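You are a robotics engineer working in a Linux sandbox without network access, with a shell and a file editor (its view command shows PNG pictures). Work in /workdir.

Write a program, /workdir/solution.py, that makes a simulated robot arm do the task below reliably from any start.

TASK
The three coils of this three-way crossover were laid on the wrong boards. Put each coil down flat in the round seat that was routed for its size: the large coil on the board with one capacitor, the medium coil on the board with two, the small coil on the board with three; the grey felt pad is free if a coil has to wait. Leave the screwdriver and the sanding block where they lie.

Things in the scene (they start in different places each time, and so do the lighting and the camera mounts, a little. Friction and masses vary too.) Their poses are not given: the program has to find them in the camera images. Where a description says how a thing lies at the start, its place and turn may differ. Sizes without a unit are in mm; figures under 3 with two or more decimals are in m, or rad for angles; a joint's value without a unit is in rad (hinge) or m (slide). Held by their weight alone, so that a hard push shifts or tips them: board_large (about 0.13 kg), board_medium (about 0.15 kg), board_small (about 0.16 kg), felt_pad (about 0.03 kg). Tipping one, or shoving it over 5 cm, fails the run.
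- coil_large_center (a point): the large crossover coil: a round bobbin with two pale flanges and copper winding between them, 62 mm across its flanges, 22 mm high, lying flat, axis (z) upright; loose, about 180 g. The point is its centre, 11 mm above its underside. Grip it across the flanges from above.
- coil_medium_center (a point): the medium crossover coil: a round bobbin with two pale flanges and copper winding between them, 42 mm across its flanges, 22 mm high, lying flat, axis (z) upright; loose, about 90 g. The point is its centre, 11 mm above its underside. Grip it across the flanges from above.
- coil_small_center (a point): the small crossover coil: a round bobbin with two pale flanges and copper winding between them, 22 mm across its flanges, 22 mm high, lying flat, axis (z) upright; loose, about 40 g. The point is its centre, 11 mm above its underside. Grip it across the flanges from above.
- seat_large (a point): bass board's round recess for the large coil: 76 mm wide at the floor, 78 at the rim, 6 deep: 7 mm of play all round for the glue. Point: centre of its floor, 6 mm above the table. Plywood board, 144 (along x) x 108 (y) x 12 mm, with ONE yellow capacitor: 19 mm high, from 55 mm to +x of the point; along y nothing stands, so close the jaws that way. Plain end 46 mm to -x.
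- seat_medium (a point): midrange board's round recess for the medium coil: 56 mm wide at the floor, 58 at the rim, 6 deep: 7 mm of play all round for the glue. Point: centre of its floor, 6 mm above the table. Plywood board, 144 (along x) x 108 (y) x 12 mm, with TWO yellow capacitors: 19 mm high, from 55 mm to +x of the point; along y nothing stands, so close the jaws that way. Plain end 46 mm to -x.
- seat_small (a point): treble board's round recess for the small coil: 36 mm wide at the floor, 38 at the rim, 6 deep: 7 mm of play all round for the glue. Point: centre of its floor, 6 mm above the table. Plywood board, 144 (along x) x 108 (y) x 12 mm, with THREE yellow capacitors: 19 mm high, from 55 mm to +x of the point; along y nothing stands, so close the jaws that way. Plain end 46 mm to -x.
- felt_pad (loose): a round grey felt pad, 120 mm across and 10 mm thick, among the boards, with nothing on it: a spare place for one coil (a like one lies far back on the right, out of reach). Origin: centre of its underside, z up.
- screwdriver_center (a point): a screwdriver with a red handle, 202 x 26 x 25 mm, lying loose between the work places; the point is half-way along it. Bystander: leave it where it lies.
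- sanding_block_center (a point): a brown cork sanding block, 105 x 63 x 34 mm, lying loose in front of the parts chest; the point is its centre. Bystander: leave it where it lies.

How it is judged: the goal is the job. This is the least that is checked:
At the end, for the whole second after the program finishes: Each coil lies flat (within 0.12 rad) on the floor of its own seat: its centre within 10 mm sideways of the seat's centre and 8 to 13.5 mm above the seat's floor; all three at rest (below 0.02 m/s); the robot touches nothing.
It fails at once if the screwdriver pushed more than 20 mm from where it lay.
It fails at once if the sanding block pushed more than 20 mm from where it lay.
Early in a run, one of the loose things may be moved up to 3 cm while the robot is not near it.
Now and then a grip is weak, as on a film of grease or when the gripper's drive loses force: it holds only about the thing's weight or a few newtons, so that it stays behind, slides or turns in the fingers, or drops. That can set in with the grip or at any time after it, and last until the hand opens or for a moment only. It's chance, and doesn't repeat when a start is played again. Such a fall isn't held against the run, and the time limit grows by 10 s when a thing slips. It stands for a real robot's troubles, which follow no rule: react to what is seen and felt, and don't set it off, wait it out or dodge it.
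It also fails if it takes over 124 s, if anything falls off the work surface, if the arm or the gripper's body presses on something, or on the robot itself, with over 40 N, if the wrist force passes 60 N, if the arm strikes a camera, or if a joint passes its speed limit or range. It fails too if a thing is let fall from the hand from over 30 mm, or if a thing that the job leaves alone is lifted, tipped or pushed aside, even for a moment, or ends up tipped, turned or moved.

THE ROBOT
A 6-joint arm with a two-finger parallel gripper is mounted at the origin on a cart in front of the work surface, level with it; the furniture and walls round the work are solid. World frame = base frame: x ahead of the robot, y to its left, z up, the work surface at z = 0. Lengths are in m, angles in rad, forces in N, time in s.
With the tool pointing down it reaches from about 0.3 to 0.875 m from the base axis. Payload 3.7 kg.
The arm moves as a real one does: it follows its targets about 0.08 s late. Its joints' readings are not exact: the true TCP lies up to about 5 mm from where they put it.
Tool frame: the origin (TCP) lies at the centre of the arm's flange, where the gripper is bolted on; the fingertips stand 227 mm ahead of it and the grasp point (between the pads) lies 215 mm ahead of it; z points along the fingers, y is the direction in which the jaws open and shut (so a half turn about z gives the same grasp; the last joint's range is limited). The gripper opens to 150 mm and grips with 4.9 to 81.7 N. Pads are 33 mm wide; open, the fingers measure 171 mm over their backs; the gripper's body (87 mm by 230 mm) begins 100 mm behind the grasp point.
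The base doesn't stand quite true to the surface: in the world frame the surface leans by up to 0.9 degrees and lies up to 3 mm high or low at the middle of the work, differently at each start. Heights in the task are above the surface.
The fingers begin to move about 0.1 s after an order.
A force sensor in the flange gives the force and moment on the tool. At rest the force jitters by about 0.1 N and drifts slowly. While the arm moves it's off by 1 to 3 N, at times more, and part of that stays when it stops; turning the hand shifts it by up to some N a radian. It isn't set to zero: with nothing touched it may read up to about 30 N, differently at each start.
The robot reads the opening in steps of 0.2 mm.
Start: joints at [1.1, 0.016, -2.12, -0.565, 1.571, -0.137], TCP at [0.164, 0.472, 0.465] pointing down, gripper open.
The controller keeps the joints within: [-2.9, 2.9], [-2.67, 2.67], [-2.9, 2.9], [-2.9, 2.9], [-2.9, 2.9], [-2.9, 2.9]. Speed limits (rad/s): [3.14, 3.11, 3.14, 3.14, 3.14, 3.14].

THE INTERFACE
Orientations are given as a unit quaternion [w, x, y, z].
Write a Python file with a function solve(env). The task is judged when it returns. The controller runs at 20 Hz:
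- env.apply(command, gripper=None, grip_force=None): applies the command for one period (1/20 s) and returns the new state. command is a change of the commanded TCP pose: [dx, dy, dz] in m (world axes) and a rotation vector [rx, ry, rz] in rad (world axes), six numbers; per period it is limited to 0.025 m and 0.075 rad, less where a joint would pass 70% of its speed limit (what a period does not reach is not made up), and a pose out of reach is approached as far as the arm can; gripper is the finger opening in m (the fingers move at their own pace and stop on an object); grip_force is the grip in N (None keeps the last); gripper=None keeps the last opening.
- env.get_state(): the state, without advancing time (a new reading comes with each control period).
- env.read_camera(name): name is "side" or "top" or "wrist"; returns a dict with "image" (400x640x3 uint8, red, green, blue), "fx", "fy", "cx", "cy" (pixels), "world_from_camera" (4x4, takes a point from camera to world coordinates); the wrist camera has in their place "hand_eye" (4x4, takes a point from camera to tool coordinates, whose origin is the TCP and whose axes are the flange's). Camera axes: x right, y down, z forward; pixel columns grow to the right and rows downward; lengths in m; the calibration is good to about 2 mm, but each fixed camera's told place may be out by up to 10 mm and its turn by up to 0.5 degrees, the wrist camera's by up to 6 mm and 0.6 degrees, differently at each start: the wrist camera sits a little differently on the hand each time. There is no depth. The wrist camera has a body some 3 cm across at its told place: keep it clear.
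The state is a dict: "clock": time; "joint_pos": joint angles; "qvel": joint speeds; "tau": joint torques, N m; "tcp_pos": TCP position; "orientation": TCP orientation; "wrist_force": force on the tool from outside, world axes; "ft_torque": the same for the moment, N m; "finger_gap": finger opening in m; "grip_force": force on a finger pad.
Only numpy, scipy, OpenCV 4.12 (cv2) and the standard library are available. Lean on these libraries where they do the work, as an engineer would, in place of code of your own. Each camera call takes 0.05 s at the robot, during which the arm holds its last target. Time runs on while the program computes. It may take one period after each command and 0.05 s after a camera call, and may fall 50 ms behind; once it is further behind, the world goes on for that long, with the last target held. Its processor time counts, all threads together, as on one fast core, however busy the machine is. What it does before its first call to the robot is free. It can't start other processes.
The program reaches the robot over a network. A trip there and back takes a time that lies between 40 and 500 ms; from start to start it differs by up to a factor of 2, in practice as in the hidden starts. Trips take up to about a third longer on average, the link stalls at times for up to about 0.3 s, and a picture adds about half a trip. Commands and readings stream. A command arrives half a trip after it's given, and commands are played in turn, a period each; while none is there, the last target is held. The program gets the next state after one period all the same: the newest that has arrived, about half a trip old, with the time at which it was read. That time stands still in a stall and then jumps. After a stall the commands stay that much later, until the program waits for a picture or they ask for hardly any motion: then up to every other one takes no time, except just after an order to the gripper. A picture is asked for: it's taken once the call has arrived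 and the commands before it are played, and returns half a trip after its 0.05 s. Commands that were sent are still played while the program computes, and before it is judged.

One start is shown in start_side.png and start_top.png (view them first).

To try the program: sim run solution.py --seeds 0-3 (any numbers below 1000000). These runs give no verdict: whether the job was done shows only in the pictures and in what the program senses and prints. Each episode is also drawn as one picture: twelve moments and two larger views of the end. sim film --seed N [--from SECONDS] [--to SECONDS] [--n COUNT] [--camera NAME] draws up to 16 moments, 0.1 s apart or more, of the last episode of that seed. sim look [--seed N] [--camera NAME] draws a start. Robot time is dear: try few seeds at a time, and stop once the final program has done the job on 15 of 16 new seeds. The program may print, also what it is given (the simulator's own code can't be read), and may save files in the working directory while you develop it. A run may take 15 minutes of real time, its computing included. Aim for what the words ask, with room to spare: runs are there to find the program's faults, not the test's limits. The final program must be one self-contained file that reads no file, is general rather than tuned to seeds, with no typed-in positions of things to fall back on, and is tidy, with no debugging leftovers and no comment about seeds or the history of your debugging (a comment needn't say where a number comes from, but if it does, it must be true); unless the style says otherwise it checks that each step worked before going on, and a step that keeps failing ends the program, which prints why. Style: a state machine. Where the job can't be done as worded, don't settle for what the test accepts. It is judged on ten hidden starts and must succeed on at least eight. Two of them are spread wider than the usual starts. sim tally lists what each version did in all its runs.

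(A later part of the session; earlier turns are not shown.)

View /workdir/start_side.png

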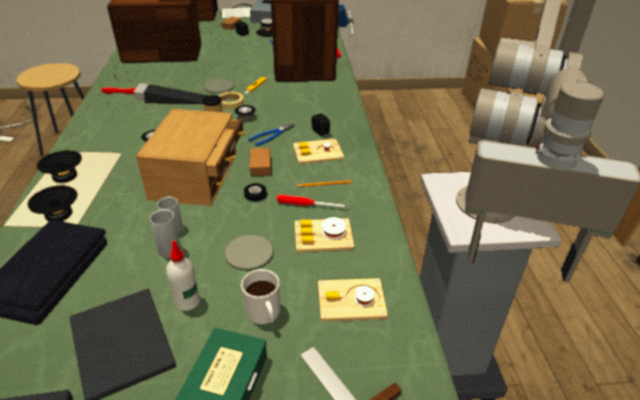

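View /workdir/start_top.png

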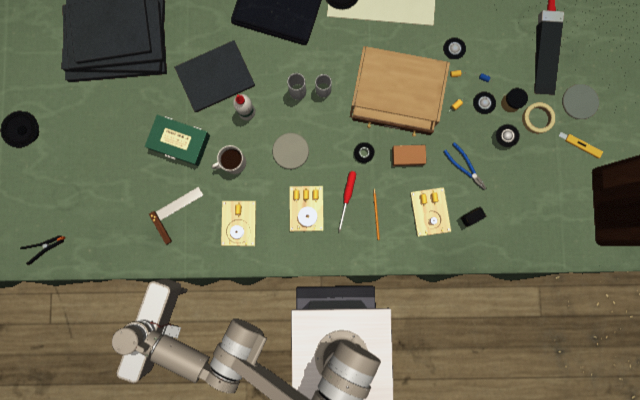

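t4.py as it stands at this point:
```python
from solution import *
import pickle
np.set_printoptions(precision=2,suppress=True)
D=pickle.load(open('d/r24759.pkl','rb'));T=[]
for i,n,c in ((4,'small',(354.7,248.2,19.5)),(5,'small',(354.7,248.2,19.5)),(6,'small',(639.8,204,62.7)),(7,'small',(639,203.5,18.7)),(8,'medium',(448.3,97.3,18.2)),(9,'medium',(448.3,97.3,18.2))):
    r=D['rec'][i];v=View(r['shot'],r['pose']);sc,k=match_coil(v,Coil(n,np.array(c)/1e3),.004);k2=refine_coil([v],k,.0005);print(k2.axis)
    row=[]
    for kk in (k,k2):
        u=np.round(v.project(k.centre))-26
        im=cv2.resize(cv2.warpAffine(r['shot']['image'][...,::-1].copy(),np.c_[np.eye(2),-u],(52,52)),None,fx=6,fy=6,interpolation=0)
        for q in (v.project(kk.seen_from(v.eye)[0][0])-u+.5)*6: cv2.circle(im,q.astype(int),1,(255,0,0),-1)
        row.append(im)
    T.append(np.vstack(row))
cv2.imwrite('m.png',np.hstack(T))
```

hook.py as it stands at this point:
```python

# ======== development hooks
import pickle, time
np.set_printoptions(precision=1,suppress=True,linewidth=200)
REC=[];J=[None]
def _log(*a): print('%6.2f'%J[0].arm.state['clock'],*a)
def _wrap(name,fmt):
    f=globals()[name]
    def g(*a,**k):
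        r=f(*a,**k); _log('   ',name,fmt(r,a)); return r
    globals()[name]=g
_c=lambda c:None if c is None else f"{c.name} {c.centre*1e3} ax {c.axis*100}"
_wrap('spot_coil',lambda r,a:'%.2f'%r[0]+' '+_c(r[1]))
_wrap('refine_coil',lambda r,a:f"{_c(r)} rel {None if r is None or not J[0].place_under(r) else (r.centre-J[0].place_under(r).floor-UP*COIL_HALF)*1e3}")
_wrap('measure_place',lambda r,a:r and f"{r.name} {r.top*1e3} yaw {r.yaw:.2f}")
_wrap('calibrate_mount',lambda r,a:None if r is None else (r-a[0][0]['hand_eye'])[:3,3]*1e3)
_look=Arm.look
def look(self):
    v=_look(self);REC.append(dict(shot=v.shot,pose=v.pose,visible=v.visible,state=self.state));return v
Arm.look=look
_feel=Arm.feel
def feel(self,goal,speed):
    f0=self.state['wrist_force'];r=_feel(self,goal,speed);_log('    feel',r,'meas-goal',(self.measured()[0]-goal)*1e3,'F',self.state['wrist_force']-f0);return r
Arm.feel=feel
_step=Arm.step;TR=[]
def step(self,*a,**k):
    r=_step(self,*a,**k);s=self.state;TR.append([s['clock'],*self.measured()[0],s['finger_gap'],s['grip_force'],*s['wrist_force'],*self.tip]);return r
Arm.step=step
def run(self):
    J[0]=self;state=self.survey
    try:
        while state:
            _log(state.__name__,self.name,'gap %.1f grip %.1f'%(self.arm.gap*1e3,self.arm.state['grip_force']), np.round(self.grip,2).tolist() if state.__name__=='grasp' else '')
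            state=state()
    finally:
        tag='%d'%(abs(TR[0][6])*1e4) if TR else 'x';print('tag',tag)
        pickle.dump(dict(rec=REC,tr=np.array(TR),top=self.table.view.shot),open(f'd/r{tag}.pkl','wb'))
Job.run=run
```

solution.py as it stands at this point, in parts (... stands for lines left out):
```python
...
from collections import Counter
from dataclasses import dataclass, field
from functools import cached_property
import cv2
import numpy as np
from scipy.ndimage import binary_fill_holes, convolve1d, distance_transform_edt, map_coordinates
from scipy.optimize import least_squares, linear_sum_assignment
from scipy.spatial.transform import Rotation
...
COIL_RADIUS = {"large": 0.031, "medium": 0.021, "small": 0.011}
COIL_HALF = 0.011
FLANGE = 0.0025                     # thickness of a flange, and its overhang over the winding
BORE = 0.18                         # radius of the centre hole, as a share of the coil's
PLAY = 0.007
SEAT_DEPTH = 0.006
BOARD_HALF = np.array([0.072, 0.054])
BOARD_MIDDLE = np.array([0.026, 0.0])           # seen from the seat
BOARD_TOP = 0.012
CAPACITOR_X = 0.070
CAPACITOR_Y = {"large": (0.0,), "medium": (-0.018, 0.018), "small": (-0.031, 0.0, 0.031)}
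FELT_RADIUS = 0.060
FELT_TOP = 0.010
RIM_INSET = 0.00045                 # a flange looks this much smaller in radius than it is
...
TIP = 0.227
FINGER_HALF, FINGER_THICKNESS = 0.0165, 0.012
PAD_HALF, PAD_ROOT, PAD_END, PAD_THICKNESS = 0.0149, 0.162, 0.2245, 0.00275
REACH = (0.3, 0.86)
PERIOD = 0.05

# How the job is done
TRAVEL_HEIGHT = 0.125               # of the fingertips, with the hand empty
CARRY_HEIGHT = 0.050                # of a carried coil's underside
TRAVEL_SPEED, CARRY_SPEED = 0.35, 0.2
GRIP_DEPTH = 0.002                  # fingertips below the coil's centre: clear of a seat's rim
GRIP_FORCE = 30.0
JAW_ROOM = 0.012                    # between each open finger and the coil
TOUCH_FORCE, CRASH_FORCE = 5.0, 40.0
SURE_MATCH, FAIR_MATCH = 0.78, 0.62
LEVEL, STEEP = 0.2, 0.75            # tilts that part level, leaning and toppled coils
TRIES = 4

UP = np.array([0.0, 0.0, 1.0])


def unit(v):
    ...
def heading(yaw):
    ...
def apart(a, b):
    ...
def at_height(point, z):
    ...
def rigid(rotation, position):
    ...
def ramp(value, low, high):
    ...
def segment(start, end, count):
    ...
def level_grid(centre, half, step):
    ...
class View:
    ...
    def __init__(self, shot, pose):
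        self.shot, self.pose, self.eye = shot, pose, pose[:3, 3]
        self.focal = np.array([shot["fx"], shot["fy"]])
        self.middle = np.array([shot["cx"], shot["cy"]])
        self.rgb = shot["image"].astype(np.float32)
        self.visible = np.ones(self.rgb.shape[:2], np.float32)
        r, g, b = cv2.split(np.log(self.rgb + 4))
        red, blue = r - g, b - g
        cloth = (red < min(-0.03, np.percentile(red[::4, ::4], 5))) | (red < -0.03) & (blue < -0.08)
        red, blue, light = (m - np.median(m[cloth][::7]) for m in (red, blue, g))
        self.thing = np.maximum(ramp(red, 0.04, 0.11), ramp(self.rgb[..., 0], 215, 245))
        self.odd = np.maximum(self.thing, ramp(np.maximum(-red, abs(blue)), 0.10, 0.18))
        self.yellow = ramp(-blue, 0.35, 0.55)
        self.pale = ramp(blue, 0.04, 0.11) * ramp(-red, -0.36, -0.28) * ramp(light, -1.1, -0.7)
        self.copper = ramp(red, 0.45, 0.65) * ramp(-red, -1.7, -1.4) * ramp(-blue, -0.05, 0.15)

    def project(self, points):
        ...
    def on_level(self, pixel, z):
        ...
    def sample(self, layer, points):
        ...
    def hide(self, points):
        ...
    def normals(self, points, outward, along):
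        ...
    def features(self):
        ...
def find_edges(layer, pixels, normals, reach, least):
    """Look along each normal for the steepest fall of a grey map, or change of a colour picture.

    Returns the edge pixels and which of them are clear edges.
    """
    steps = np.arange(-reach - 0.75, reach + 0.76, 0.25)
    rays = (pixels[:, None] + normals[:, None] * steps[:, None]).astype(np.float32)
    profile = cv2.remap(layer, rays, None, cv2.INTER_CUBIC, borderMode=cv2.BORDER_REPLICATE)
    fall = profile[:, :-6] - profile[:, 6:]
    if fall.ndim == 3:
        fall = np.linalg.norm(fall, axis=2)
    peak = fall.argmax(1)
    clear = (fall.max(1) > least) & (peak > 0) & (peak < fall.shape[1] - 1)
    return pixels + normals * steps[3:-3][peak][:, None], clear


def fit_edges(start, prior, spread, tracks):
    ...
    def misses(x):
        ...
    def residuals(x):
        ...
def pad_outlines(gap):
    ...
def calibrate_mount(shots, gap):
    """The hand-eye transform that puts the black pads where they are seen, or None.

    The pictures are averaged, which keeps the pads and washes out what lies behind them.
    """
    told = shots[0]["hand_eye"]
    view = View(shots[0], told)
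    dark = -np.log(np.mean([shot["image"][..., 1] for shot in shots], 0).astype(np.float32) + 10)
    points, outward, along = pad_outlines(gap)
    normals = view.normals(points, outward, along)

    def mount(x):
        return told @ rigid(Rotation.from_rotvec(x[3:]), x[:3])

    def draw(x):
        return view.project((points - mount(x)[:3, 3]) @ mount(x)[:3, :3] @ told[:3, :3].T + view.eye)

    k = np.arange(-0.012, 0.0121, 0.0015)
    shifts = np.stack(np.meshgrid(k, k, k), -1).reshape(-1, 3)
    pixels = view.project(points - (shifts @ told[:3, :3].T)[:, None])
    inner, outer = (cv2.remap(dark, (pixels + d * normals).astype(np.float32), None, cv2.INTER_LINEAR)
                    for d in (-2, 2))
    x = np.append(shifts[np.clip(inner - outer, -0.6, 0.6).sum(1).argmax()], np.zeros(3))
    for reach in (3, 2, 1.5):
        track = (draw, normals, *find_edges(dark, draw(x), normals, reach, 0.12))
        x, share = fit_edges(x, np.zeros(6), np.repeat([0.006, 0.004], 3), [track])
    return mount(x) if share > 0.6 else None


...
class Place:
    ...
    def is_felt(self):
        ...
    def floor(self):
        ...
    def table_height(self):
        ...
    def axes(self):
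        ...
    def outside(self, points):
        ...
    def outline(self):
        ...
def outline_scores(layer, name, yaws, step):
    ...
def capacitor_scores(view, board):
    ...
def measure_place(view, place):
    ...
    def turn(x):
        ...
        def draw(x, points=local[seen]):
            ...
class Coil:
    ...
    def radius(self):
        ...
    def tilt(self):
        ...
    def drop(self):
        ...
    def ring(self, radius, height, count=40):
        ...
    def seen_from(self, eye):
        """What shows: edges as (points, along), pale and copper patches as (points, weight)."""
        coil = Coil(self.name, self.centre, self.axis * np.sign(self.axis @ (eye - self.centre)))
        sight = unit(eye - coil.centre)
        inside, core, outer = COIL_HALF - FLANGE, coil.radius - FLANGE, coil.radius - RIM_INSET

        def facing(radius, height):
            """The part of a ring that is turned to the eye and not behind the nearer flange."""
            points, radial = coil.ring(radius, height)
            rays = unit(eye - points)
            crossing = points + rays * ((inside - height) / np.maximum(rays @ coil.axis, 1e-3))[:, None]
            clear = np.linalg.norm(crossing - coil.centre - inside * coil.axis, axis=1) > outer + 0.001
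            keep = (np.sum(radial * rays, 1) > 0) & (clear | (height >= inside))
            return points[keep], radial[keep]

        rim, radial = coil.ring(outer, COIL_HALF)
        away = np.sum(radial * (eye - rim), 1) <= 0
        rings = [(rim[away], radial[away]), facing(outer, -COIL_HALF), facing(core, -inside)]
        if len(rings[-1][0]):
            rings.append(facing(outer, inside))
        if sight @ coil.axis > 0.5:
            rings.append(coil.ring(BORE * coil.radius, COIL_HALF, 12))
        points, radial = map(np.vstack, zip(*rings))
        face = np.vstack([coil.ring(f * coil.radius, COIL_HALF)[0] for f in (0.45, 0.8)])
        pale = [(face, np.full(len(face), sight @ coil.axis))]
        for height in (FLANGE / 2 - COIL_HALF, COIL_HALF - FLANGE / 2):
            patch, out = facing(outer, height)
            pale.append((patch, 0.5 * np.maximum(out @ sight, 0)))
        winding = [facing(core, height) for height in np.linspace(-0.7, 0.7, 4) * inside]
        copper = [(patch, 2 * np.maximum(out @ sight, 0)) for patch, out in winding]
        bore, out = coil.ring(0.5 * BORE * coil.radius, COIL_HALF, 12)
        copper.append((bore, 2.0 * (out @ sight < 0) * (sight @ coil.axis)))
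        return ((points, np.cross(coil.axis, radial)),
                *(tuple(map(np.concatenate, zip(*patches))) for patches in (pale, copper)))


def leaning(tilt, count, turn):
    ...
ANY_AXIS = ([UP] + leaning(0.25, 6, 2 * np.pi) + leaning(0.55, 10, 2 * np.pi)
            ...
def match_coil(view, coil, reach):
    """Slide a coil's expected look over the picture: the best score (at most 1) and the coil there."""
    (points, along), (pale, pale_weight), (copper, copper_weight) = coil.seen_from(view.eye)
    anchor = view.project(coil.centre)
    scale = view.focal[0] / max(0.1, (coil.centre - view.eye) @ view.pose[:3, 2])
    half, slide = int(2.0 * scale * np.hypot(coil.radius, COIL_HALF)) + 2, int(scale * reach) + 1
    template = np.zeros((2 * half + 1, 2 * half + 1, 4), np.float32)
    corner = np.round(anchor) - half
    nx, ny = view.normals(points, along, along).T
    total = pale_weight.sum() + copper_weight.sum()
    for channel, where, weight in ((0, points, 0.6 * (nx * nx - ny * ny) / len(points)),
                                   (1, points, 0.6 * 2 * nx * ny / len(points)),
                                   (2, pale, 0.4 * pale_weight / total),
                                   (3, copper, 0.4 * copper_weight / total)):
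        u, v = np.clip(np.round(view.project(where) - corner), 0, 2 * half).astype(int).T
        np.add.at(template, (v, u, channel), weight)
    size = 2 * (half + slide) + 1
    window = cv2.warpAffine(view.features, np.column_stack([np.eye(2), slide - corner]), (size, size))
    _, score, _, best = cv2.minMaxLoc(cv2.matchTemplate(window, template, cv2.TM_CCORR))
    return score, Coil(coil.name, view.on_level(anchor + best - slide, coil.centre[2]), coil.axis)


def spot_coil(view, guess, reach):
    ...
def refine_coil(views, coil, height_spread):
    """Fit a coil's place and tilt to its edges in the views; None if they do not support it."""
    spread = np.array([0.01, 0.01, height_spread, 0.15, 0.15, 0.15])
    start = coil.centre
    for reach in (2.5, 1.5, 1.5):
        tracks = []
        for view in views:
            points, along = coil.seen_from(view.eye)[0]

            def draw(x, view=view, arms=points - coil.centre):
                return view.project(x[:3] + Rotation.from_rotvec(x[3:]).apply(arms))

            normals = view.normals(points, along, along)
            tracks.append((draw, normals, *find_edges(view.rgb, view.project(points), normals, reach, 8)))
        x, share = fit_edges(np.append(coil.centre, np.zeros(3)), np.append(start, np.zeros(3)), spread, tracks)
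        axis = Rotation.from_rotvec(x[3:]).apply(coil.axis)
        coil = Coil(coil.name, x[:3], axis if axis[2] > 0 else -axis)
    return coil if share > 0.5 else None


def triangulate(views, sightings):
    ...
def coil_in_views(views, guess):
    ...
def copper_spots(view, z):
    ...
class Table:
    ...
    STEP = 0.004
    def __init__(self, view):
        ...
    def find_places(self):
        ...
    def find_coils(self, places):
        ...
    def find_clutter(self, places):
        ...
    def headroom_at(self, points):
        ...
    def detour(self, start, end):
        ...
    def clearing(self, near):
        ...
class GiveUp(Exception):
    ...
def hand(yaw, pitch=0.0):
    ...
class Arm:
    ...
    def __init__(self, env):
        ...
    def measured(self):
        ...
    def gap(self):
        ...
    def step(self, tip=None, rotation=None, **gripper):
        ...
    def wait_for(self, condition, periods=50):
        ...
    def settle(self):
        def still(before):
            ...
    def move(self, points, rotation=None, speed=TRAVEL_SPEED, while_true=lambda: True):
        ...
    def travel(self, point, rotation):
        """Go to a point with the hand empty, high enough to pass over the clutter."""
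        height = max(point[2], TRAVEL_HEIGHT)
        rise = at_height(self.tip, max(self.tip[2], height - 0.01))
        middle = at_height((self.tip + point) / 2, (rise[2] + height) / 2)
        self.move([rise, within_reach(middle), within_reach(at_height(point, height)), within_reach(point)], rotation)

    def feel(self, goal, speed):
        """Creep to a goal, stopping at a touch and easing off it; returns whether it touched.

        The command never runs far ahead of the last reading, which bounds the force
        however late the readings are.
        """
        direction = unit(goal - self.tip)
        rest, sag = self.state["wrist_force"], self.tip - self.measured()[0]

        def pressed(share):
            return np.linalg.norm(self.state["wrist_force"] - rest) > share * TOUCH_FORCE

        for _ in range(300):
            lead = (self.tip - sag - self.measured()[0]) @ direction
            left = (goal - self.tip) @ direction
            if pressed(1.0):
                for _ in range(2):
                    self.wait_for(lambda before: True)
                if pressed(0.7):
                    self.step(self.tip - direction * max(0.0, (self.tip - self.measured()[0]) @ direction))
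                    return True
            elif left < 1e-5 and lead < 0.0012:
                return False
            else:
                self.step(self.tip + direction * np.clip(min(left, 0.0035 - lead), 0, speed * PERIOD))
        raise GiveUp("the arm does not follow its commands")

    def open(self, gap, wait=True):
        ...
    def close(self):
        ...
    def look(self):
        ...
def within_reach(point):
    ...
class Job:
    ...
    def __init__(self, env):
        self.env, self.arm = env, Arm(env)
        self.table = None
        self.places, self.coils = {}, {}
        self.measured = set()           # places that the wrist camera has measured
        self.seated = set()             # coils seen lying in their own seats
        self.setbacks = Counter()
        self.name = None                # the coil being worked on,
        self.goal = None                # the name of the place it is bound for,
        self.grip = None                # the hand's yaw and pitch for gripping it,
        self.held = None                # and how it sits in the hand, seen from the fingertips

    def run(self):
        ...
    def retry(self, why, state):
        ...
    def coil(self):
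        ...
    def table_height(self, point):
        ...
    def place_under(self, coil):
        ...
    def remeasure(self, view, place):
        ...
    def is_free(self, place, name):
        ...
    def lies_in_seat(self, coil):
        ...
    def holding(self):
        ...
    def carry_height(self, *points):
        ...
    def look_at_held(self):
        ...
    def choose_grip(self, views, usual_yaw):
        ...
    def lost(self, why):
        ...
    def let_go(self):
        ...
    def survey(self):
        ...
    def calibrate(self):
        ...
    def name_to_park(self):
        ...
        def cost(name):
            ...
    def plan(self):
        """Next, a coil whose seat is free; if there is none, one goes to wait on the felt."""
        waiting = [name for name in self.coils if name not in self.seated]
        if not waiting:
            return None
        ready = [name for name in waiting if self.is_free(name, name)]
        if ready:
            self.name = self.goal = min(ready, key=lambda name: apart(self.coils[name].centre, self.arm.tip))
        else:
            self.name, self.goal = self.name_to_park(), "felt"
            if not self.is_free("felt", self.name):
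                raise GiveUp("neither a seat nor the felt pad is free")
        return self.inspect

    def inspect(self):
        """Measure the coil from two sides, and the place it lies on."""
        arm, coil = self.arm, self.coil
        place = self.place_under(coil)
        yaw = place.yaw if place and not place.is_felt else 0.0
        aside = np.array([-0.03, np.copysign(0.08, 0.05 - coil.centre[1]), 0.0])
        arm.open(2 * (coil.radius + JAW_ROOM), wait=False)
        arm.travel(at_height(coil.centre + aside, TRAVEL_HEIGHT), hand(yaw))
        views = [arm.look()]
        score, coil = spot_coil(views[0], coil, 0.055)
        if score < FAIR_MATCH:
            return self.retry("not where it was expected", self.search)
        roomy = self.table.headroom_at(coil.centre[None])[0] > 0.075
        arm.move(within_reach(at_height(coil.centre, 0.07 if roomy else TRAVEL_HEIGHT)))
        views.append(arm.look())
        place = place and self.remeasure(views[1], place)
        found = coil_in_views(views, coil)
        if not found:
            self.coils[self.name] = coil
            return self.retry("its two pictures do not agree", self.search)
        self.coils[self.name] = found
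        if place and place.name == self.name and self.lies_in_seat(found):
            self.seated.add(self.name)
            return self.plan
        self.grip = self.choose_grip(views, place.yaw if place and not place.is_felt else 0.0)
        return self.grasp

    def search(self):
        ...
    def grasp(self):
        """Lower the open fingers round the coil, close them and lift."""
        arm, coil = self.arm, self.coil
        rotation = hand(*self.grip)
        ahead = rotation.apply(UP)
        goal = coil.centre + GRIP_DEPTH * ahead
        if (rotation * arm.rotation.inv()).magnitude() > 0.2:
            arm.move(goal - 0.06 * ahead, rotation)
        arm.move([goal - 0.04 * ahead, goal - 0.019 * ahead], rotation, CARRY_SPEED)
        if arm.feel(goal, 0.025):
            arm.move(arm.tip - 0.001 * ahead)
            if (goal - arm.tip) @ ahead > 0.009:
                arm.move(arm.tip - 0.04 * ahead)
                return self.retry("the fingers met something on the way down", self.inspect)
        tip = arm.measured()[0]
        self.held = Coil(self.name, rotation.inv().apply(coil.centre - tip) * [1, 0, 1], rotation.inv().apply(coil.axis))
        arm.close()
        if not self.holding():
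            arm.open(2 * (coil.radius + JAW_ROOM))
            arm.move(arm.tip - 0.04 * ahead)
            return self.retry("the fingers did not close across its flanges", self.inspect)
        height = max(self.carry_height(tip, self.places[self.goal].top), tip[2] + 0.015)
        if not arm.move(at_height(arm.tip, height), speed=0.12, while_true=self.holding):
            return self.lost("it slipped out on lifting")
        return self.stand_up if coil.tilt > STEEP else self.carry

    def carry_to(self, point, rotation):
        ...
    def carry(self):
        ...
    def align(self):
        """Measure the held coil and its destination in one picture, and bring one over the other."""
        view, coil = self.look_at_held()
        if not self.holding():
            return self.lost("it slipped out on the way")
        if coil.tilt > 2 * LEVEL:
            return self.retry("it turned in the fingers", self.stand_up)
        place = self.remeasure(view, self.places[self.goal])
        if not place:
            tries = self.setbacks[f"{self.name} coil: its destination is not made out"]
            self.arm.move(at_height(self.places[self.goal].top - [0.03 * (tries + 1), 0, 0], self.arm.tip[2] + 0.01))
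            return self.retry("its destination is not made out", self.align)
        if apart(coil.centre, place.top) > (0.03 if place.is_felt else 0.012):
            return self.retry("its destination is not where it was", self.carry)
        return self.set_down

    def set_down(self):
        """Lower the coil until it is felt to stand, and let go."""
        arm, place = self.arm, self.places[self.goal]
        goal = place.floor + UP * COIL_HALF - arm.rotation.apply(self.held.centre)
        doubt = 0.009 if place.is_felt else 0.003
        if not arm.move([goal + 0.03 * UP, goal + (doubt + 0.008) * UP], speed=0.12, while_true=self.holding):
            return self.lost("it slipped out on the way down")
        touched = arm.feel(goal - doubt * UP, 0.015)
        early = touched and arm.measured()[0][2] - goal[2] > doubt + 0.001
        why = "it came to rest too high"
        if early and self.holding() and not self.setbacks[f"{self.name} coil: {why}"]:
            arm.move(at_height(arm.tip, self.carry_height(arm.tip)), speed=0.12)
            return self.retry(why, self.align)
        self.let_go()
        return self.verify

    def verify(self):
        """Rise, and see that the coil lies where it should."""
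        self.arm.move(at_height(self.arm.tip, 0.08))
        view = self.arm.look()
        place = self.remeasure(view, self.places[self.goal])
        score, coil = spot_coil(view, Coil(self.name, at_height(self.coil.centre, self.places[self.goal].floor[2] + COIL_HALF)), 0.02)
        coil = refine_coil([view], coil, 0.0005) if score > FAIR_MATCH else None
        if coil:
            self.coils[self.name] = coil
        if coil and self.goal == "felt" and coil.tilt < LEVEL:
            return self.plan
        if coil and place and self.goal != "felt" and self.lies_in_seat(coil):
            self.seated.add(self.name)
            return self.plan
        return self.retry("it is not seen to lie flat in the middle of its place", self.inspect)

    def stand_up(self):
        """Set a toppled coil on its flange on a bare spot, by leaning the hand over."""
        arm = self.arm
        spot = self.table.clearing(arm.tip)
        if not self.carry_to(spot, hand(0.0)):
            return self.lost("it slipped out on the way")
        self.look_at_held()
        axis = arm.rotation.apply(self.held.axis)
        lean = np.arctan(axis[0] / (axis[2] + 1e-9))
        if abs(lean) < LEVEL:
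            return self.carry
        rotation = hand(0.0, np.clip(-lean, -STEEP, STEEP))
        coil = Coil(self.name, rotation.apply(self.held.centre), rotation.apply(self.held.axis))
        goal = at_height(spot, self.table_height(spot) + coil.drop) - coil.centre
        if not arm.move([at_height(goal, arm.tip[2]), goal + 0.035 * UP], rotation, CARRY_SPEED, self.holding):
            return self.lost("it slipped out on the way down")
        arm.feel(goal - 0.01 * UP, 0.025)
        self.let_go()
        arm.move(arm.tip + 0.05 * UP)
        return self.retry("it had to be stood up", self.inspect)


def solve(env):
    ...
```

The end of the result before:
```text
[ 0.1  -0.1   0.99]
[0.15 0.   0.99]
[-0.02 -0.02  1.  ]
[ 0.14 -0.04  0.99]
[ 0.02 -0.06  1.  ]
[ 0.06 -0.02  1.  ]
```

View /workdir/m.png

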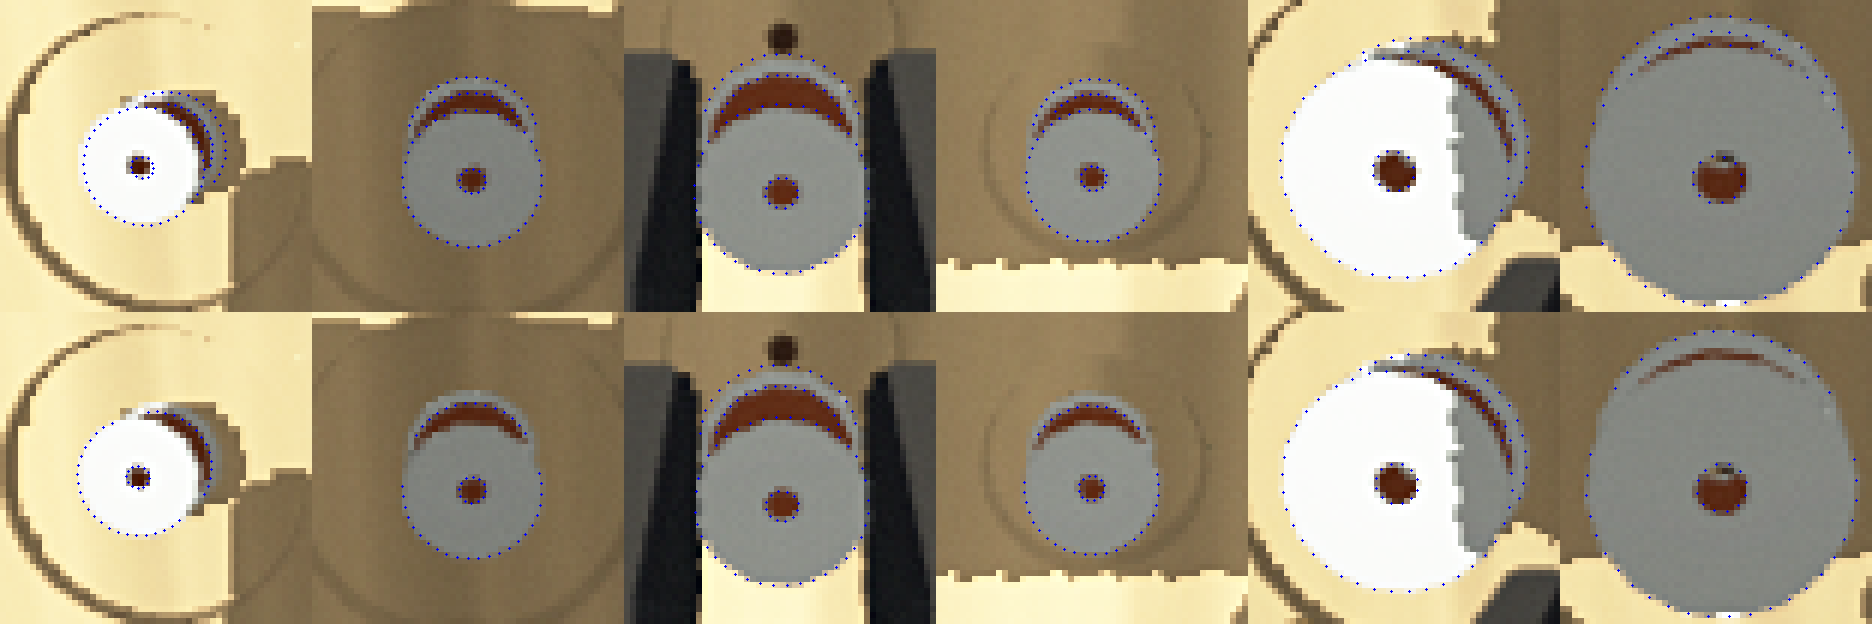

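```bash
cd /workdir; python3 - <<'E'
s=open('solution.py').read()
def R(a,b,n=1):
    global s
    assert s.count(a)>=1,a
    s=s.replace(a,b)
R("""        red, blue = r - g, b - g
""","""        self.whiteness = b - 0.7 * r
        red, blue = r - g, b - g
""")
R('''steepest fall of a grey map, or change of a colour picture.

    Returns the edge pixels and which of them are clear edges.
    """''','''steepest fall of a map: the edge pixels, and which are clear."""''')
R("""    if fall.ndim == 3:
        fall = np.linalg.norm(fall, axis=2)
""","")
R('''"""What shows: edges as (points, along), pale and copper patches as (points, weight)."""''','''"""What shows: flange edges as (points, outward, along); pale and copper as (points, weights)."""''')
R("""        rings = [(rim[away], radial[away]), facing(outer, -COIL_HALF), facing(core, -inside)]
        if len(rings[-1][0]):
            rings.append(facing(outer, inside))
        if sight @ coil.axis > 0.5:
            rings.append(coil.ring(BORE * coil.radius, COIL_HALF, 12))
        points, radial = map(np.vstack, zip(*rings))
""","""        # Each ring comes with the way off the flange: in or out, and up or down the axis.
        rings = [(rim[away], radial[away], 1, 1), (*facing(outer, -COIL_HALF), 1, -1),
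                 (*facing(core, -inside), -1, 1)]
        if len(rings[-1][0]):
            rings.append((*facing(outer, inside), 1, -1))
        if sight @ coil.axis > 0.5:
            rings.append((*coil.ring(BORE * coil.radius, COIL_HALF, 12), -1, 0))
        edges = [(points, out * radial + up * coil.axis, np.cross(coil.axis, radial))
                 for points, radial, out, up in rings]
""")
R("""        return ((points, np.cross(coil.axis, radial)),
                *(tuple(map(np.concatenate, zip(*patches))) for patches in (pale, copper)))""","""        return [tuple(map(np.concatenate, zip(*parts))) for parts in (edges, pale, copper)]""")
R("(points, along), (pale,","(points, outward, along), (pale,")
R("view.normals(points, along, along)","view.normals(points, outward, along)")
R("points, along = coil.seen_from","points, outward, along = coil.seen_from")
R("find_edges(view.rgb, view.project(points), normals, reach, 8)","find_edges(view.whiteness, view.project(points), normals, reach, 0.03)")
R("LEVEL, STEEP = 0.2, 0.75","LEVEL, STEEP = 0.3, 0.75")
R("coil.tilt > 2 * LEVEL","coil.tilt > 1.5 * LEVEL")
R("[-0.03, np.copysign","[-0.05, np.copysign")
# gentler touch
R("def feel(self, goal, speed):","def feel(self, goal, speed, slack):")
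R("The command never runs far ahead of the last reading, which","The command never runs more than `slack` ahead of the last reading, which")
R("0.0035 - lead","slack - lead")
R("arm.feel(goal, 0.025)","arm.feel(goal, 0.02, 0.003)")
R("arm.feel(goal - doubt * UP, 0.015)","arm.feel(goal - doubt * UP, 0.008, 0.002)")
R("arm.feel(goal - 0.01 * UP, 0.025)","arm.feel(goal - 0.01 * UP, 0.012, 0.0025)")
R("doubt = 0.009 if place.is_felt else 0.003","doubt = 0.006 if place.is_felt else 0.003")
R("goal + (doubt + 0.008) * UP","goal + (doubt + SEAT_DEPTH) * UP")
R("for _ in range(300):","for _ in range(400):")
R("""            if pressed(1.0):
                for _ in range(2):
                    self.wait_for(lambda before: True)
""","""            if pressed(1.0):
                self.wait_for(lambda before: True)
""")
# review
R("""        self.seated = set()             # coils seen lying in their own seats
""","""        self.seated = set()             # coils seen lying in their own seats,
        self.reviewed = set()           # and those seen so since the hand last gripped anything
""")
R("""        if not waiting:
            return None
""","""        if not waiting:
            return self.review
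""")
R("""            self.seated.add(self.name)
""","""            self.seated.add(self.name)
            self.reviewed.add(self.name)
""")
R("""        arm.close()
""","""        self.reviewed.clear()
        arm.close()
""")
R("""    def stand_up(self):""","""    def review(self):
        \"\"\"Look once more at the coils seated earlier, as far as time allows.\"\"\"
        names = self.seated - self.reviewed
        if not names or self.arm.state["clock"] > LAST_REVIEW:
            return None
        self.name = self.goal = min(names, key=lambda name: apart(self.coils[name].centre, self.arm.tip))
        self.seated.remove(self.name)
        self.arm.open(2 * (self.coil.radius + JAW_ROOM), wait=False)
        self.arm.travel(at_height(self.coil.centre, CHECK_HEIGHT), hand(self.places[self.name].yaw))
        return self.verify

    def stand_up(self):""")
R("""        self.let_go()
        return self.verify
""","""        self.let_go()
        arm.move(at_height(arm.tip, CHECK_HEIGHT))
        return self.verify
""")
R('''"""Rise, and see that the coil lies where it should."""
        self.arm.move(at_height(self.arm.tip, 0.08))
''','''"""See that the coil below the hand lies where it should."""
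''')
R("0.07 if roomy","CHECK_HEIGHT if roomy")
R("CARRY_HEIGHT = 0.050","CHECK_HEIGHT = 0.075                # of the fingertips, for a close look\nCARRY_HEIGHT = 0.050")
R("TRIES = 4\n","TRIES = 4\nLAST_REVIEW = 110.0                 # clock time after which no second look is begun\n")
open('solution.py','w').write(s)
h=open('hook.py').read().replace("def feel(self,goal,speed):","def feel(self,goal,*a):").replace("_feel(self,goal,speed)","_feel(self,goal,*a)")
open('hook.py','w').write(h)
E
python3 t4.py; cat solution.py hook.py > dev.py; sim run dev.py --seeds 1-4 > o.txt; grep -vE "spot_coil| plan " o.txt
```

```text
[ 0.01 -0.01  1.  ]
[ 0.01 -0.01  1.  ]
[-0.01 -0.01  1.  ]
[ 0.01 -0.01  1.  ]
[ 0.01 -0.02  1.  ]
[ 0.01 -0.01  1.  ]
seed 1: ran (76.88 s, 1.86 s of it while the program computed)
  peaks (forces smoothed over 0.04 s; joint_speed as a share of its limit): {'wrist_N': 11.49, 'joint_speed': 0.35}
  printed:
      0.00 survey None gap 149.9 grip 0.0 
      0.00 calibrate None gap 149.9 grip 0.0 
      2.52     calibrate_mount [0.5 3.5 1.4]
      2.52 inspect medium gap 149.9 grip 0.0 
      4.72     measure_place large [341.5 364.6  11.6] yaw 0.20
      4.72     refine_coil medium [340.1 369.5  15.4] ax [  2.   -1.4 100. ] rel [-1.4  4.9 -1.2]
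      4.72 grasp medium gap 66.0 grip 0.0 [0.2, 0.0]
      7.17     feel False meas-goal [0.1 0.  0.5] F [ 0.1 -0.2 -0.3]
      8.53 carry medium gap 41.2 grip 30.0 
     11.22 align medium gap 41.2 grip 30.0 
     11.35     refine_coil medium [696.  115.4  59.9] ax [  3.1  -0.1 100. ] rel [ 0.  -0.6 38.9]
     11.35     measure_place felt [702.8 106.1  -1.7] yaw -0.00
     11.35 set_down medium gap 41.2 grip 30.0 
     13.61     feel True meas-goal [ 1.  -0.1 10.9] F [-2.2 -0.3  9.3]
     14.92 verify medium gap 66.0 grip 0.0 
     15.04     measure_place felt [703.3 106.5   0.4] yaw -0.00
     15.04     refine_coil medium [703.2 106.2  13.1] ax [  1.7   1.5 100. ] rel [-0.1 -0.3  1.7]
     15.04 inspect large gap 66.0 grip 0.0 
     17.90     measure_place small [506.8  98.6   9.8] yaw 0.02
     17.90     refine_coil large [504.   96.5  20.2] ax [ 2.3 -3.7 99.9] rel [-2.8 -2.1  5.4]
     17.90 grasp large gap 86.0 grip 0.0 [0.02, 0.0]
     20.18     feel False meas-goal [ 0.2 -0.   1. ] F [-0.7  0.7  0.3]
     21.48 carry large gap 61.4 grip 30.0 
     23.62 align large gap 61.4 grip 30.0 
     23.75     refine_coil large [341.5 364.8  60.3] ax [  1.1  -0.1 100. ] rel [-0.   0.2 43.8]
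     23.75     measure_place None
    24.5 s: large coil: its destination is not made out
     24.47 align large gap 61.4 grip 30.0 
     24.58     refine_coil large [311.6 365.   70.8] ax [  0.7   0.  100. ] rel [-30.    0.5  54.2]
     24.58     measure_place None
    25.3 s: large coil: its destination is not made out
     25.34 align large gap 61.4 grip 30.0 
     25.46     refine_coil large [281.6 365.   80.8] ax [  0.7   0.  100. ] rel [-59.9   0.4  64.2]
     25.46     measure_place large [341.1 364.3  11.1] yaw 0.20
    25.5 s: large coil: its destination is not where it was
     25.46 carry large gap 61.4 grip 30.0 
     26.37 align large gap 61.4 grip 30.0 
     26.49     refine_coil large [341.8 364.1  80.1] ax [  1.1  -0.3 100. ] rel [ 0.6 -0.2 64. ]
     26.49     measure_place large [341.5 364.4  11. ] yaw 0.20
     26.49 set_down large gap 61.4 grip 30.0 
     29.22     feel True meas-goal [0.9 0.6 2.5] F [-2.  -1.  12.2]
     30.57 verify large gap 86.0 grip 0.0 
     30.71     measure_place large [341.6 364.5  11.8] yaw 0.20
     30.71     refine_coil large [342.  364.8  16.8] ax [ 3.8  0.2 99.9] rel [ 0.4  0.3 -0. ]
     30.71 inspect small gap 86.0 grip 0.0 
     34.34     measure_place medium [ 428.  -302.3   12.1] yaw -0.04
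     34.34     refine_coil small [ 427.7 -304.3   13.4] ax [  1.1  -1.8 100. ] rel [-0.3 -2.  -3.6]
     34.34 grasp small gap 46.0 grip 0.0 [-0.04, 0.0]
     36.88     feel False meas-goal [ 0.1 -0.1  0.6] F [-0.4 -0.4  0.2]
     38.22 carry small gap 21.2 grip 30.0 
     40.92 align small gap 21.2 grip 30.0 
     41.08     refine_coil small [508.2  98.7  61. ] ax [  0.4  -0.4 100. ] rel [ 1.3  0.1 46.2]
     41.08     measure_place None
    41.7 s: small coil: its destination is not made out
     41.72 align small gap 21.2 grip 30.0 
     41.84     refine_coil small [478.5  98.7  72. ] ax [  0.2  -0.6 100. ] rel [-28.3   0.1  57.2]
     41.84     measure_place None
    42.5 s: small coil: its destination is not made out
     42.49 align small gap 21.2 grip 30.0 
     42.62     refine_coil small [448.6  98.9  82.2] ax [  0.   -0.6 100. ] rel [-58.2   0.2  67.4]
     42.62     measure_place small [506.4  98.8   9. ] yaw 0.02
    42.6 s: small coil: its destination is not where it was
     42.62 carry small gap 21.2 grip 30.0 
     43.42 align small gap 21.2 grip 30.0 
     43.54     refine_coil small [508.3  99.2  81.6] ax [  0.4  -0.3 100. ] rel [ 1.9  0.3 67.6]
     43.54     measure_place small [513.7  98.8   9.5] yaw 0.02
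     43.54 set_down small gap 21.2 grip 30.0 
     46.39     feel True meas-goal [0.9 0.  1.2] F [-3.6  0.  10.3]
     47.70 verify small gap 46.0 grip 0.0 
     47.82     measure_place small [504.9 110.2   9.9] yaw -0.07
     47.82     refine_coil small [512.1 109.4  14.7] ax [  2.9   0.8 100. ] rel [ 7.2 -0.8 -0.2]
    47.8 s: small coil: it is not seen to lie flat in the middle of its place
     47.82 inspect small gap 46.0 grip 0.0 
     50.02     measure_place None
     50.02     refine_coil small [512.3 109.6  15.5] ax [  2.2  -1.7 100. ] rel [ 7.4 -0.6  0.6]
     50.02 grasp small gap 46.0 grip 0.0 [0.0, 0.0]
     52.34     feel False meas-goal [ 0.2 -0.   1. ] F [ 0.1 -0.6 -0.7]
    53.9 s: small coil: it slipped out on lifting
     53.88 inspect small gap 0.5 grip 0.0 
     56.09     measure_place None
     56.09     refine_coil small [512.1 109.9  15.4] ax [ 2.5 -2.3 99.9] rel [ 7.1 -0.3  0.6]
     56.09 grasp small gap 46.0 grip 0.0 [0.0, 0.0]
     58.45     feel False meas-goal [ 0.2 -0.1  0.9] F [ 0.2 -0.2  0. ]
     59.81 carry small gap 21.1 grip 30.0 
     60.45 align small gap 21.1 grip 30.0 
     60.59     refine_coil small [505.2 110.2  57.9] ax [  1.5  -0.5 100. ] rel [ 0.3 -0.  43. ]
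     60.59     measure_place None
    61.5 s: small coil: its destination is not made out
     61.50 align small gap 21.1 grip 30.0 
     61.63     refine_coil small [415.6 110.3  68.3] ax [  1.2  -0.3 100. ] rel None
     61.63     measure_place small [505.  110.   10.4] yaw -0.07
    61.6 s: small coil: its destination is not where it was
     61.63 carry small gap 21.1 grip 30.0 
     62.70 align small gap 21.1 grip 30.0 
     62.83     refine_coil small [505.2 110.2  67.3] ax [  1.2  -0.8 100. ] rel [ 0.1  0.2 51.9]
     62.83     measure_place small [504.9 110.2   9.7] yaw -0.07
     62.83 set_down small gap 21.1 grip 30.0 
     65.44     feel True meas-goal [1.1 0.1 2.2] F [-3.2  0.1 11.6]
     66.78 verify small gap 46.0 grip 0.0 
     66.91     measure_place None
     66.91     refine_coil small [505.3 110.4  14.6] ax [  1.8  -0.2 100. ] rel [ 0.4  0.2 -0. ]
    66.9 s: small coil: it is not seen to lie flat in the middle of its place
     66.91 inspect small gap 46.0 grip 0.0 
     69.12     measure_place None
     69.12     refine_coil small [505.4 110.6  15.5] ax [  2.   -2.3 100. ] rel [0.5 0.4 0.9]
     69.12 grasp small gap 46.0 grip 0.0 [0.0, 0.0]
     71.43     feel False meas-goal [ 0.1 -0.   1. ] F [ 0.3 -0.6 -0.8]
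     72.84 carry small gap 21.1 grip 30.0 
     73.48 align small gap 21.1 grip 30.0 
     73.64     refine_coil small [505.1 110.1  57.6] ax [  1.6  -0.2 100. ] rel [ 0.3 -0.  42.9]
     73.64     measure_place small [520.4 109.    9.5] yaw -0.07
    73.6 s: small coil: its destination is not where it was
     73.64 carry small gap 21.1 grip 30.0 
     74.40 align small gap 21.1 grip 30.0 
     74.57     refine_coil small [521.1 108.9  57.7] ax [  1.2  -0.6 100. ] rel [ 0.7 -0.1 43.3]
     74.57     measure_place None
    75.5 s: small coil: its destination is not made out
    tag 3891
    Stopped: small coil: its destination is not made out (4 times).
seed 2: ran (62.33 s, 1.46 s of it while the program computed)
  peaks (forces smoothed over 0.04 s; joint_speed as a share of its limit): {'wrist_N': 12.53, 'joint_speed': 0.36}
  printed:
      0.00 survey None gap 149.9 grip 0.0 
      0.00 calibrate None gap 149.9 grip 0.0 
      2.80     calibrate_mount [ 2.3 -0.2 -0.3]
      2.80 inspect large gap 149.9 grip 0.0 
      4.97     measure_place small [633.9  66.7  10.6] yaw -0.15
      4.97     refine_coil large [632.6  64.   22.2] ax [ 2.9 -7.7 99.7] rel [-1.3 -2.6  6.6]
      4.97 grasp large gap 86.0 grip 0.0 [-0.15, 0.0]
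      8.22     feel False meas-goal [0.3 0.  0.4] F [-0.2 -0.  -0.5]
      9.53 carry large gap 61.2 grip 30.0 
     11.43 align large gap 61.2 grip 30.0 
     11.59     refine_coil large [436.9 232.4  59.8] ax [ 2.8 -2.7 99.9] rel [ 0.9  0.4 38.8]
     11.59     measure_place felt [423.9 231.6   5.1] yaw -0.00
     11.59 set_down large gap 61.2 grip 30.0 
     13.81     feel True meas-goal [ 1.5  0.4 11.6] F [-3.5 -0.8 14.3]
     15.11 verify large gap 86.0 grip 0.0 
     15.24     measure_place felt [423.8 231.9   4.8] yaw -0.00
     15.24     refine_coil large [423.  232.   18.5] ax [  0.1  -1.4 100. ] rel [-0.8  0.2  2.7]
     15.24 inspect small gap 86.0 grip 0.0 
     18.50     measure_place medium [ 422.8 -238.2    7.4] yaw -0.19
     18.50     refine_coil small [ 423.4 -238.7    7.6] ax [ 0.3 -4.4 99.9] rel [ 0.6 -0.5 -4.9]
     18.50 grasp small gap 46.0 grip 0.0 [-0.19, 0.0]
     21.15     feel True meas-goal [ 1.2 -0.3  1.5] F [-1.9  2.  12.2]
     23.15 carry small gap 21.2 grip 30.0 
     25.69 align small gap 21.2 grip 30.0 
     25.85     refine_coil small [633.6  66.8  57. ] ax [ -0.3  -1.8 100. ] rel [-0.4  0.1 41.3]
     25.85     measure_place small [633.8  67.2  10.2] yaw -0.15
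     25.85 set_down small gap 21.2 grip 30.0 
     29.18     feel False meas-goal [0.4 0.1 0.9] F [1.1 0.5 0.4]
     30.57 verify small gap 46.0 grip 0.0 
     30.91     measure_place small [633.7  67.4  10.2] yaw -0.15
     30.91     refine_coil small [635.2  67.8  15.2] ax [  0.1  -1.1 100. ] rel [1.5 0.4 0.1]
     30.91 inspect medium gap 46.0 grip 0.0 
     33.73     measure_place large [421.7  -8.9   9.2] yaw -0.18
     33.73     refine_coil medium [425.5  -7.2  12. ] ax [ -0.2  -3.1 100. ] rel [ 3.8  1.7 -2.2]
     33.73 grasp medium gap 66.0 grip 0.0 [-0.18, 0.0]
     35.95     feel False meas-goal [0.4 0.1 1.5] F [ 0.8 -0.5 -0.1]
     37.35 carry medium gap 41.4 grip 30.0 
     39.25 align medium gap 41.4 grip 30.0 
     39.42     refine_coil medium [ 422.7 -238.    57.9] ax [  0.7  -1.5 100. ] rel [-0.2  0.2 45.5]
     39.42     measure_place medium [ 422.9 -238.3    6.5] yaw -0.20
     39.42 set_down medium gap 41.4 grip 30.0 
     42.22     feel False meas-goal [0.4 0.1 1.1] F [-0.3  0.3  0.4]
     43.56 verify medium gap 66.0 grip 0.0 
     43.71     measure_place medium [ 422.9 -238.3    6.7] yaw -0.20
     43.71     refine_coil medium [ 424.1 -237.7   11.7] ax [ -0.4  -2.2 100. ] rel [ 1.3  0.7 -0. ]
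     43.71 inspect large gap 66.0 grip 0.0 
     46.99     measure_place felt [424.3 232.2   5.2] yaw -0.00
     46.99     refine_coil large [423.4 232.4  20.2] ax [-0.7 -4.6 99.9] rel [-0.9  0.2  4. ]
     46.99 grasp large gap 86.0 grip 0.0 [0.0, 0.0]
     49.44     feel False meas-goal [0.4 0.1 1.1] F [ 0.3 -0.1 -1. ]
     50.74 carry large gap 61.4 grip 30.0 
     52.54 align large gap 61.4 grip 30.0 
     52.68     refine_coil large [421.7  -8.9  57.8] ax [ 4.6 -1.3 99.9] rel [-0.1  0.  43.6]
     52.68     measure_place large [421.8  -8.9   9.1] yaw -0.18
     52.68 set_down large gap 61.4 grip 30.0 
     55.50     feel True meas-goal [1.4 0.  2.3] F [-3.4  0.3 13.8]
     56.85 verify large gap 86.0 grip 0.0 
     56.98     measure_place large [421.7  -9.    9.1] yaw -0.17
     56.98     refine_coil large [422.3  -8.2  14.4] ax [ 2.8 -2.  99.9] rel [0.6 0.8 0.3]
     56.98 review large gap 86.0 grip 0.0 
     58.65 verify small gap 46.0 grip 0.0 
     58.79     measure_place small [634.2  67.5  10.7] yaw -0.15
     58.79     refine_coil small [635.5  67.9  15.8] ax [  0.3  -1.5 100. ] rel [1.3 0.4 0.1]
     58.79 review small gap 46.0 grip 0.0 
     60.79 verify medium gap 66.0 grip 0.0 
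     60.93     measure_place medium [ 423.  -238.2    7. ] yaw -0.19
     60.93     refine_coil medium [ 424.3 -237.6   12. ] ax [ -0.6  -2.2 100. ] rel [1.2 0.6 0. ]
     60.93 review medium gap 66.0 grip 0.0 
    tag 1714
    All three coils lie in their seats.
seed 3: ran (46.98 s, 0.6 s of it while the program computed)
  peaks (forces smoothed over 0.04 s; joint_speed as a share of its limit): {'wrist_N': 11.82, 'joint_speed': 0.32}
  printed:
      0.00 survey None gap 149.9 grip 0.0 
      0.00 calibrate None gap 149.9 grip 0.0 
      2.84     calibrate_mount [-2.1 -0.8  3.2]
      2.84 inspect large gap 149.9 grip 0.0 
      4.94     measure_place small [654.8 162.6  10.9] yaw 0.01
      4.94     refine_coil large [656.7 160.9  22.2] ax [-2.3 -3.2 99.9] rel [ 1.8 -1.8  6.3]
      4.94 grasp large gap 86.0 grip 0.0 [-0.14, 0.0]
      7.21     feel False meas-goal [ 0.4 -0.1  0.8] F [-0.3 -0.  -0.4]
      8.56 carry large gap 61.2 grip 30.0 
     10.56 align large gap 61.2 grip 30.0 
     10.70     refine_coil large [377.1 212.4  59.7] ax [ 2.5 -2.2 99.9] rel [ 1.1  0.4 38.7]
     10.70     measure_place felt [373.3 225.5   1.9] yaw 0.00
     10.70 set_down large gap 61.2 grip 30.0 
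     13.41     feel True meas-goal [1.3 0.3 9.2] F [-3.5 -1.1 12.4]
     14.76 verify large gap 86.0 grip 0.0 
     14.88     measure_place felt [373.1 225.5   0.7] yaw 0.00
     14.88     refine_coil large [373.1 225.8  15.9] ax [  0.8  -1.6 100. ] rel [0.  0.4 4.2]
     14.88 inspect small gap 86.0 grip 0.0 
     18.02     measure_place medium [ 416.9 -255.4    5.3] yaw -0.14
     18.02     refine_coil small [ 416.6 -252.7    8.2] ax [ -1.7  -1.7 100. ] rel [-0.4  2.7 -2.2]
     18.02 grasp small gap 46.0 grip 0.0 [-0.14, 0.0]
     20.38     feel False meas-goal [ 0.4 -0.1  1.2] F [-1.  -0.1 -0.5]
     21.78 carry small gap 21.2 grip 30.0 
     24.68 align small gap 21.2 grip 30.0 
     24.79     refine_coil small [654.5 163.4  59.6] ax [ -2.2  -1.7 100. ] rel [-0.3  0.8 43.8]
     24.79     measure_place small [654.8 162.8  10.3] yaw 0.01
     24.79 set_down small gap 21.2 grip 30.0 
    tag 20331
    Stopped: the arm does not follow its commands.
seed 4: ran (14.87 s, 0.4 s of it while the program computed)
  peaks (forces smoothed over 0.04 s; joint_speed as a share of its limit): {'wrist_N': 3.22, 'joint_speed': 0.33}
  printed:
      0.00 survey None gap 149.9 grip 0.0 
      0.00 calibrate None gap 149.9 grip 0.0 
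      2.43     calibrate_mount [-3.3 -0.4 -4. ]
      2.43 inspect medium gap 149.9 grip 0.0 
      4.78     measure_place large [388.6 276.5  13.3] yaw -0.18
      4.78     refine_coil medium [389.7 273.   18.4] ax [  1.1  -1.9 100. ] rel [ 1.  -3.5  0.1]
      4.78 grasp medium gap 66.0 grip 0.0 [-0.18, 0.0]
      7.19     feel False meas-goal [0.4 0.  0.9] F [ 0.4 -0.7  0.3]
      8.54 carry medium gap 41.2 grip 30.0 
     10.34 align medium gap 41.2 grip 30.0 
     10.46     refine_coil medium [420.   16.   61.1] ax [  2.    0.2 100. ] rel [ 0.  -0.  40.1]
     10.46     measure_place None
    11.2 s: medium coil: its destination is not made out
     11.22 align medium gap 41.2 grip 30.0 
     11.34     refine_coil medium [390.1  16.1  71.6] ax [  1.2  -0.  100. ] rel [-29.9   0.1  50.6]
     11.34     measure_place None
    12.0 s: medium coil: its destination is not made out
     11.99 align medium gap 41.2 grip 30.0 
     12.11     refine_coil medium [360.2  16.   81.5] ax [  1.5   0.3 100. ] rel [-59.8   0.   60.5]
     12.11     measure_place None
    12.8 s: medium coil: its destination is not made out
     12.76 align medium gap 41.2 grip 30.0 
     12.87     refine_coil medium [330.2  16.1  91.2] ax [  1.5  -0.1 100. ] rel None
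     12.87     measure_place None
    13.5 s: medium coil: its destination is not made out
    tag 55211
    Stopped: medium coil: its destination is not made out (4 times).
seed 1 drawn, picture: /workdir/pics/film_8_1.png
seed 2 drawn, picture: /workdir/pics/film_8_2.png
seed 3 drawn, picture: /workdir/pics/film_8_3.png
seed 4 drawn, picture: /workdir/pics/film_8_4.png
4 run
```

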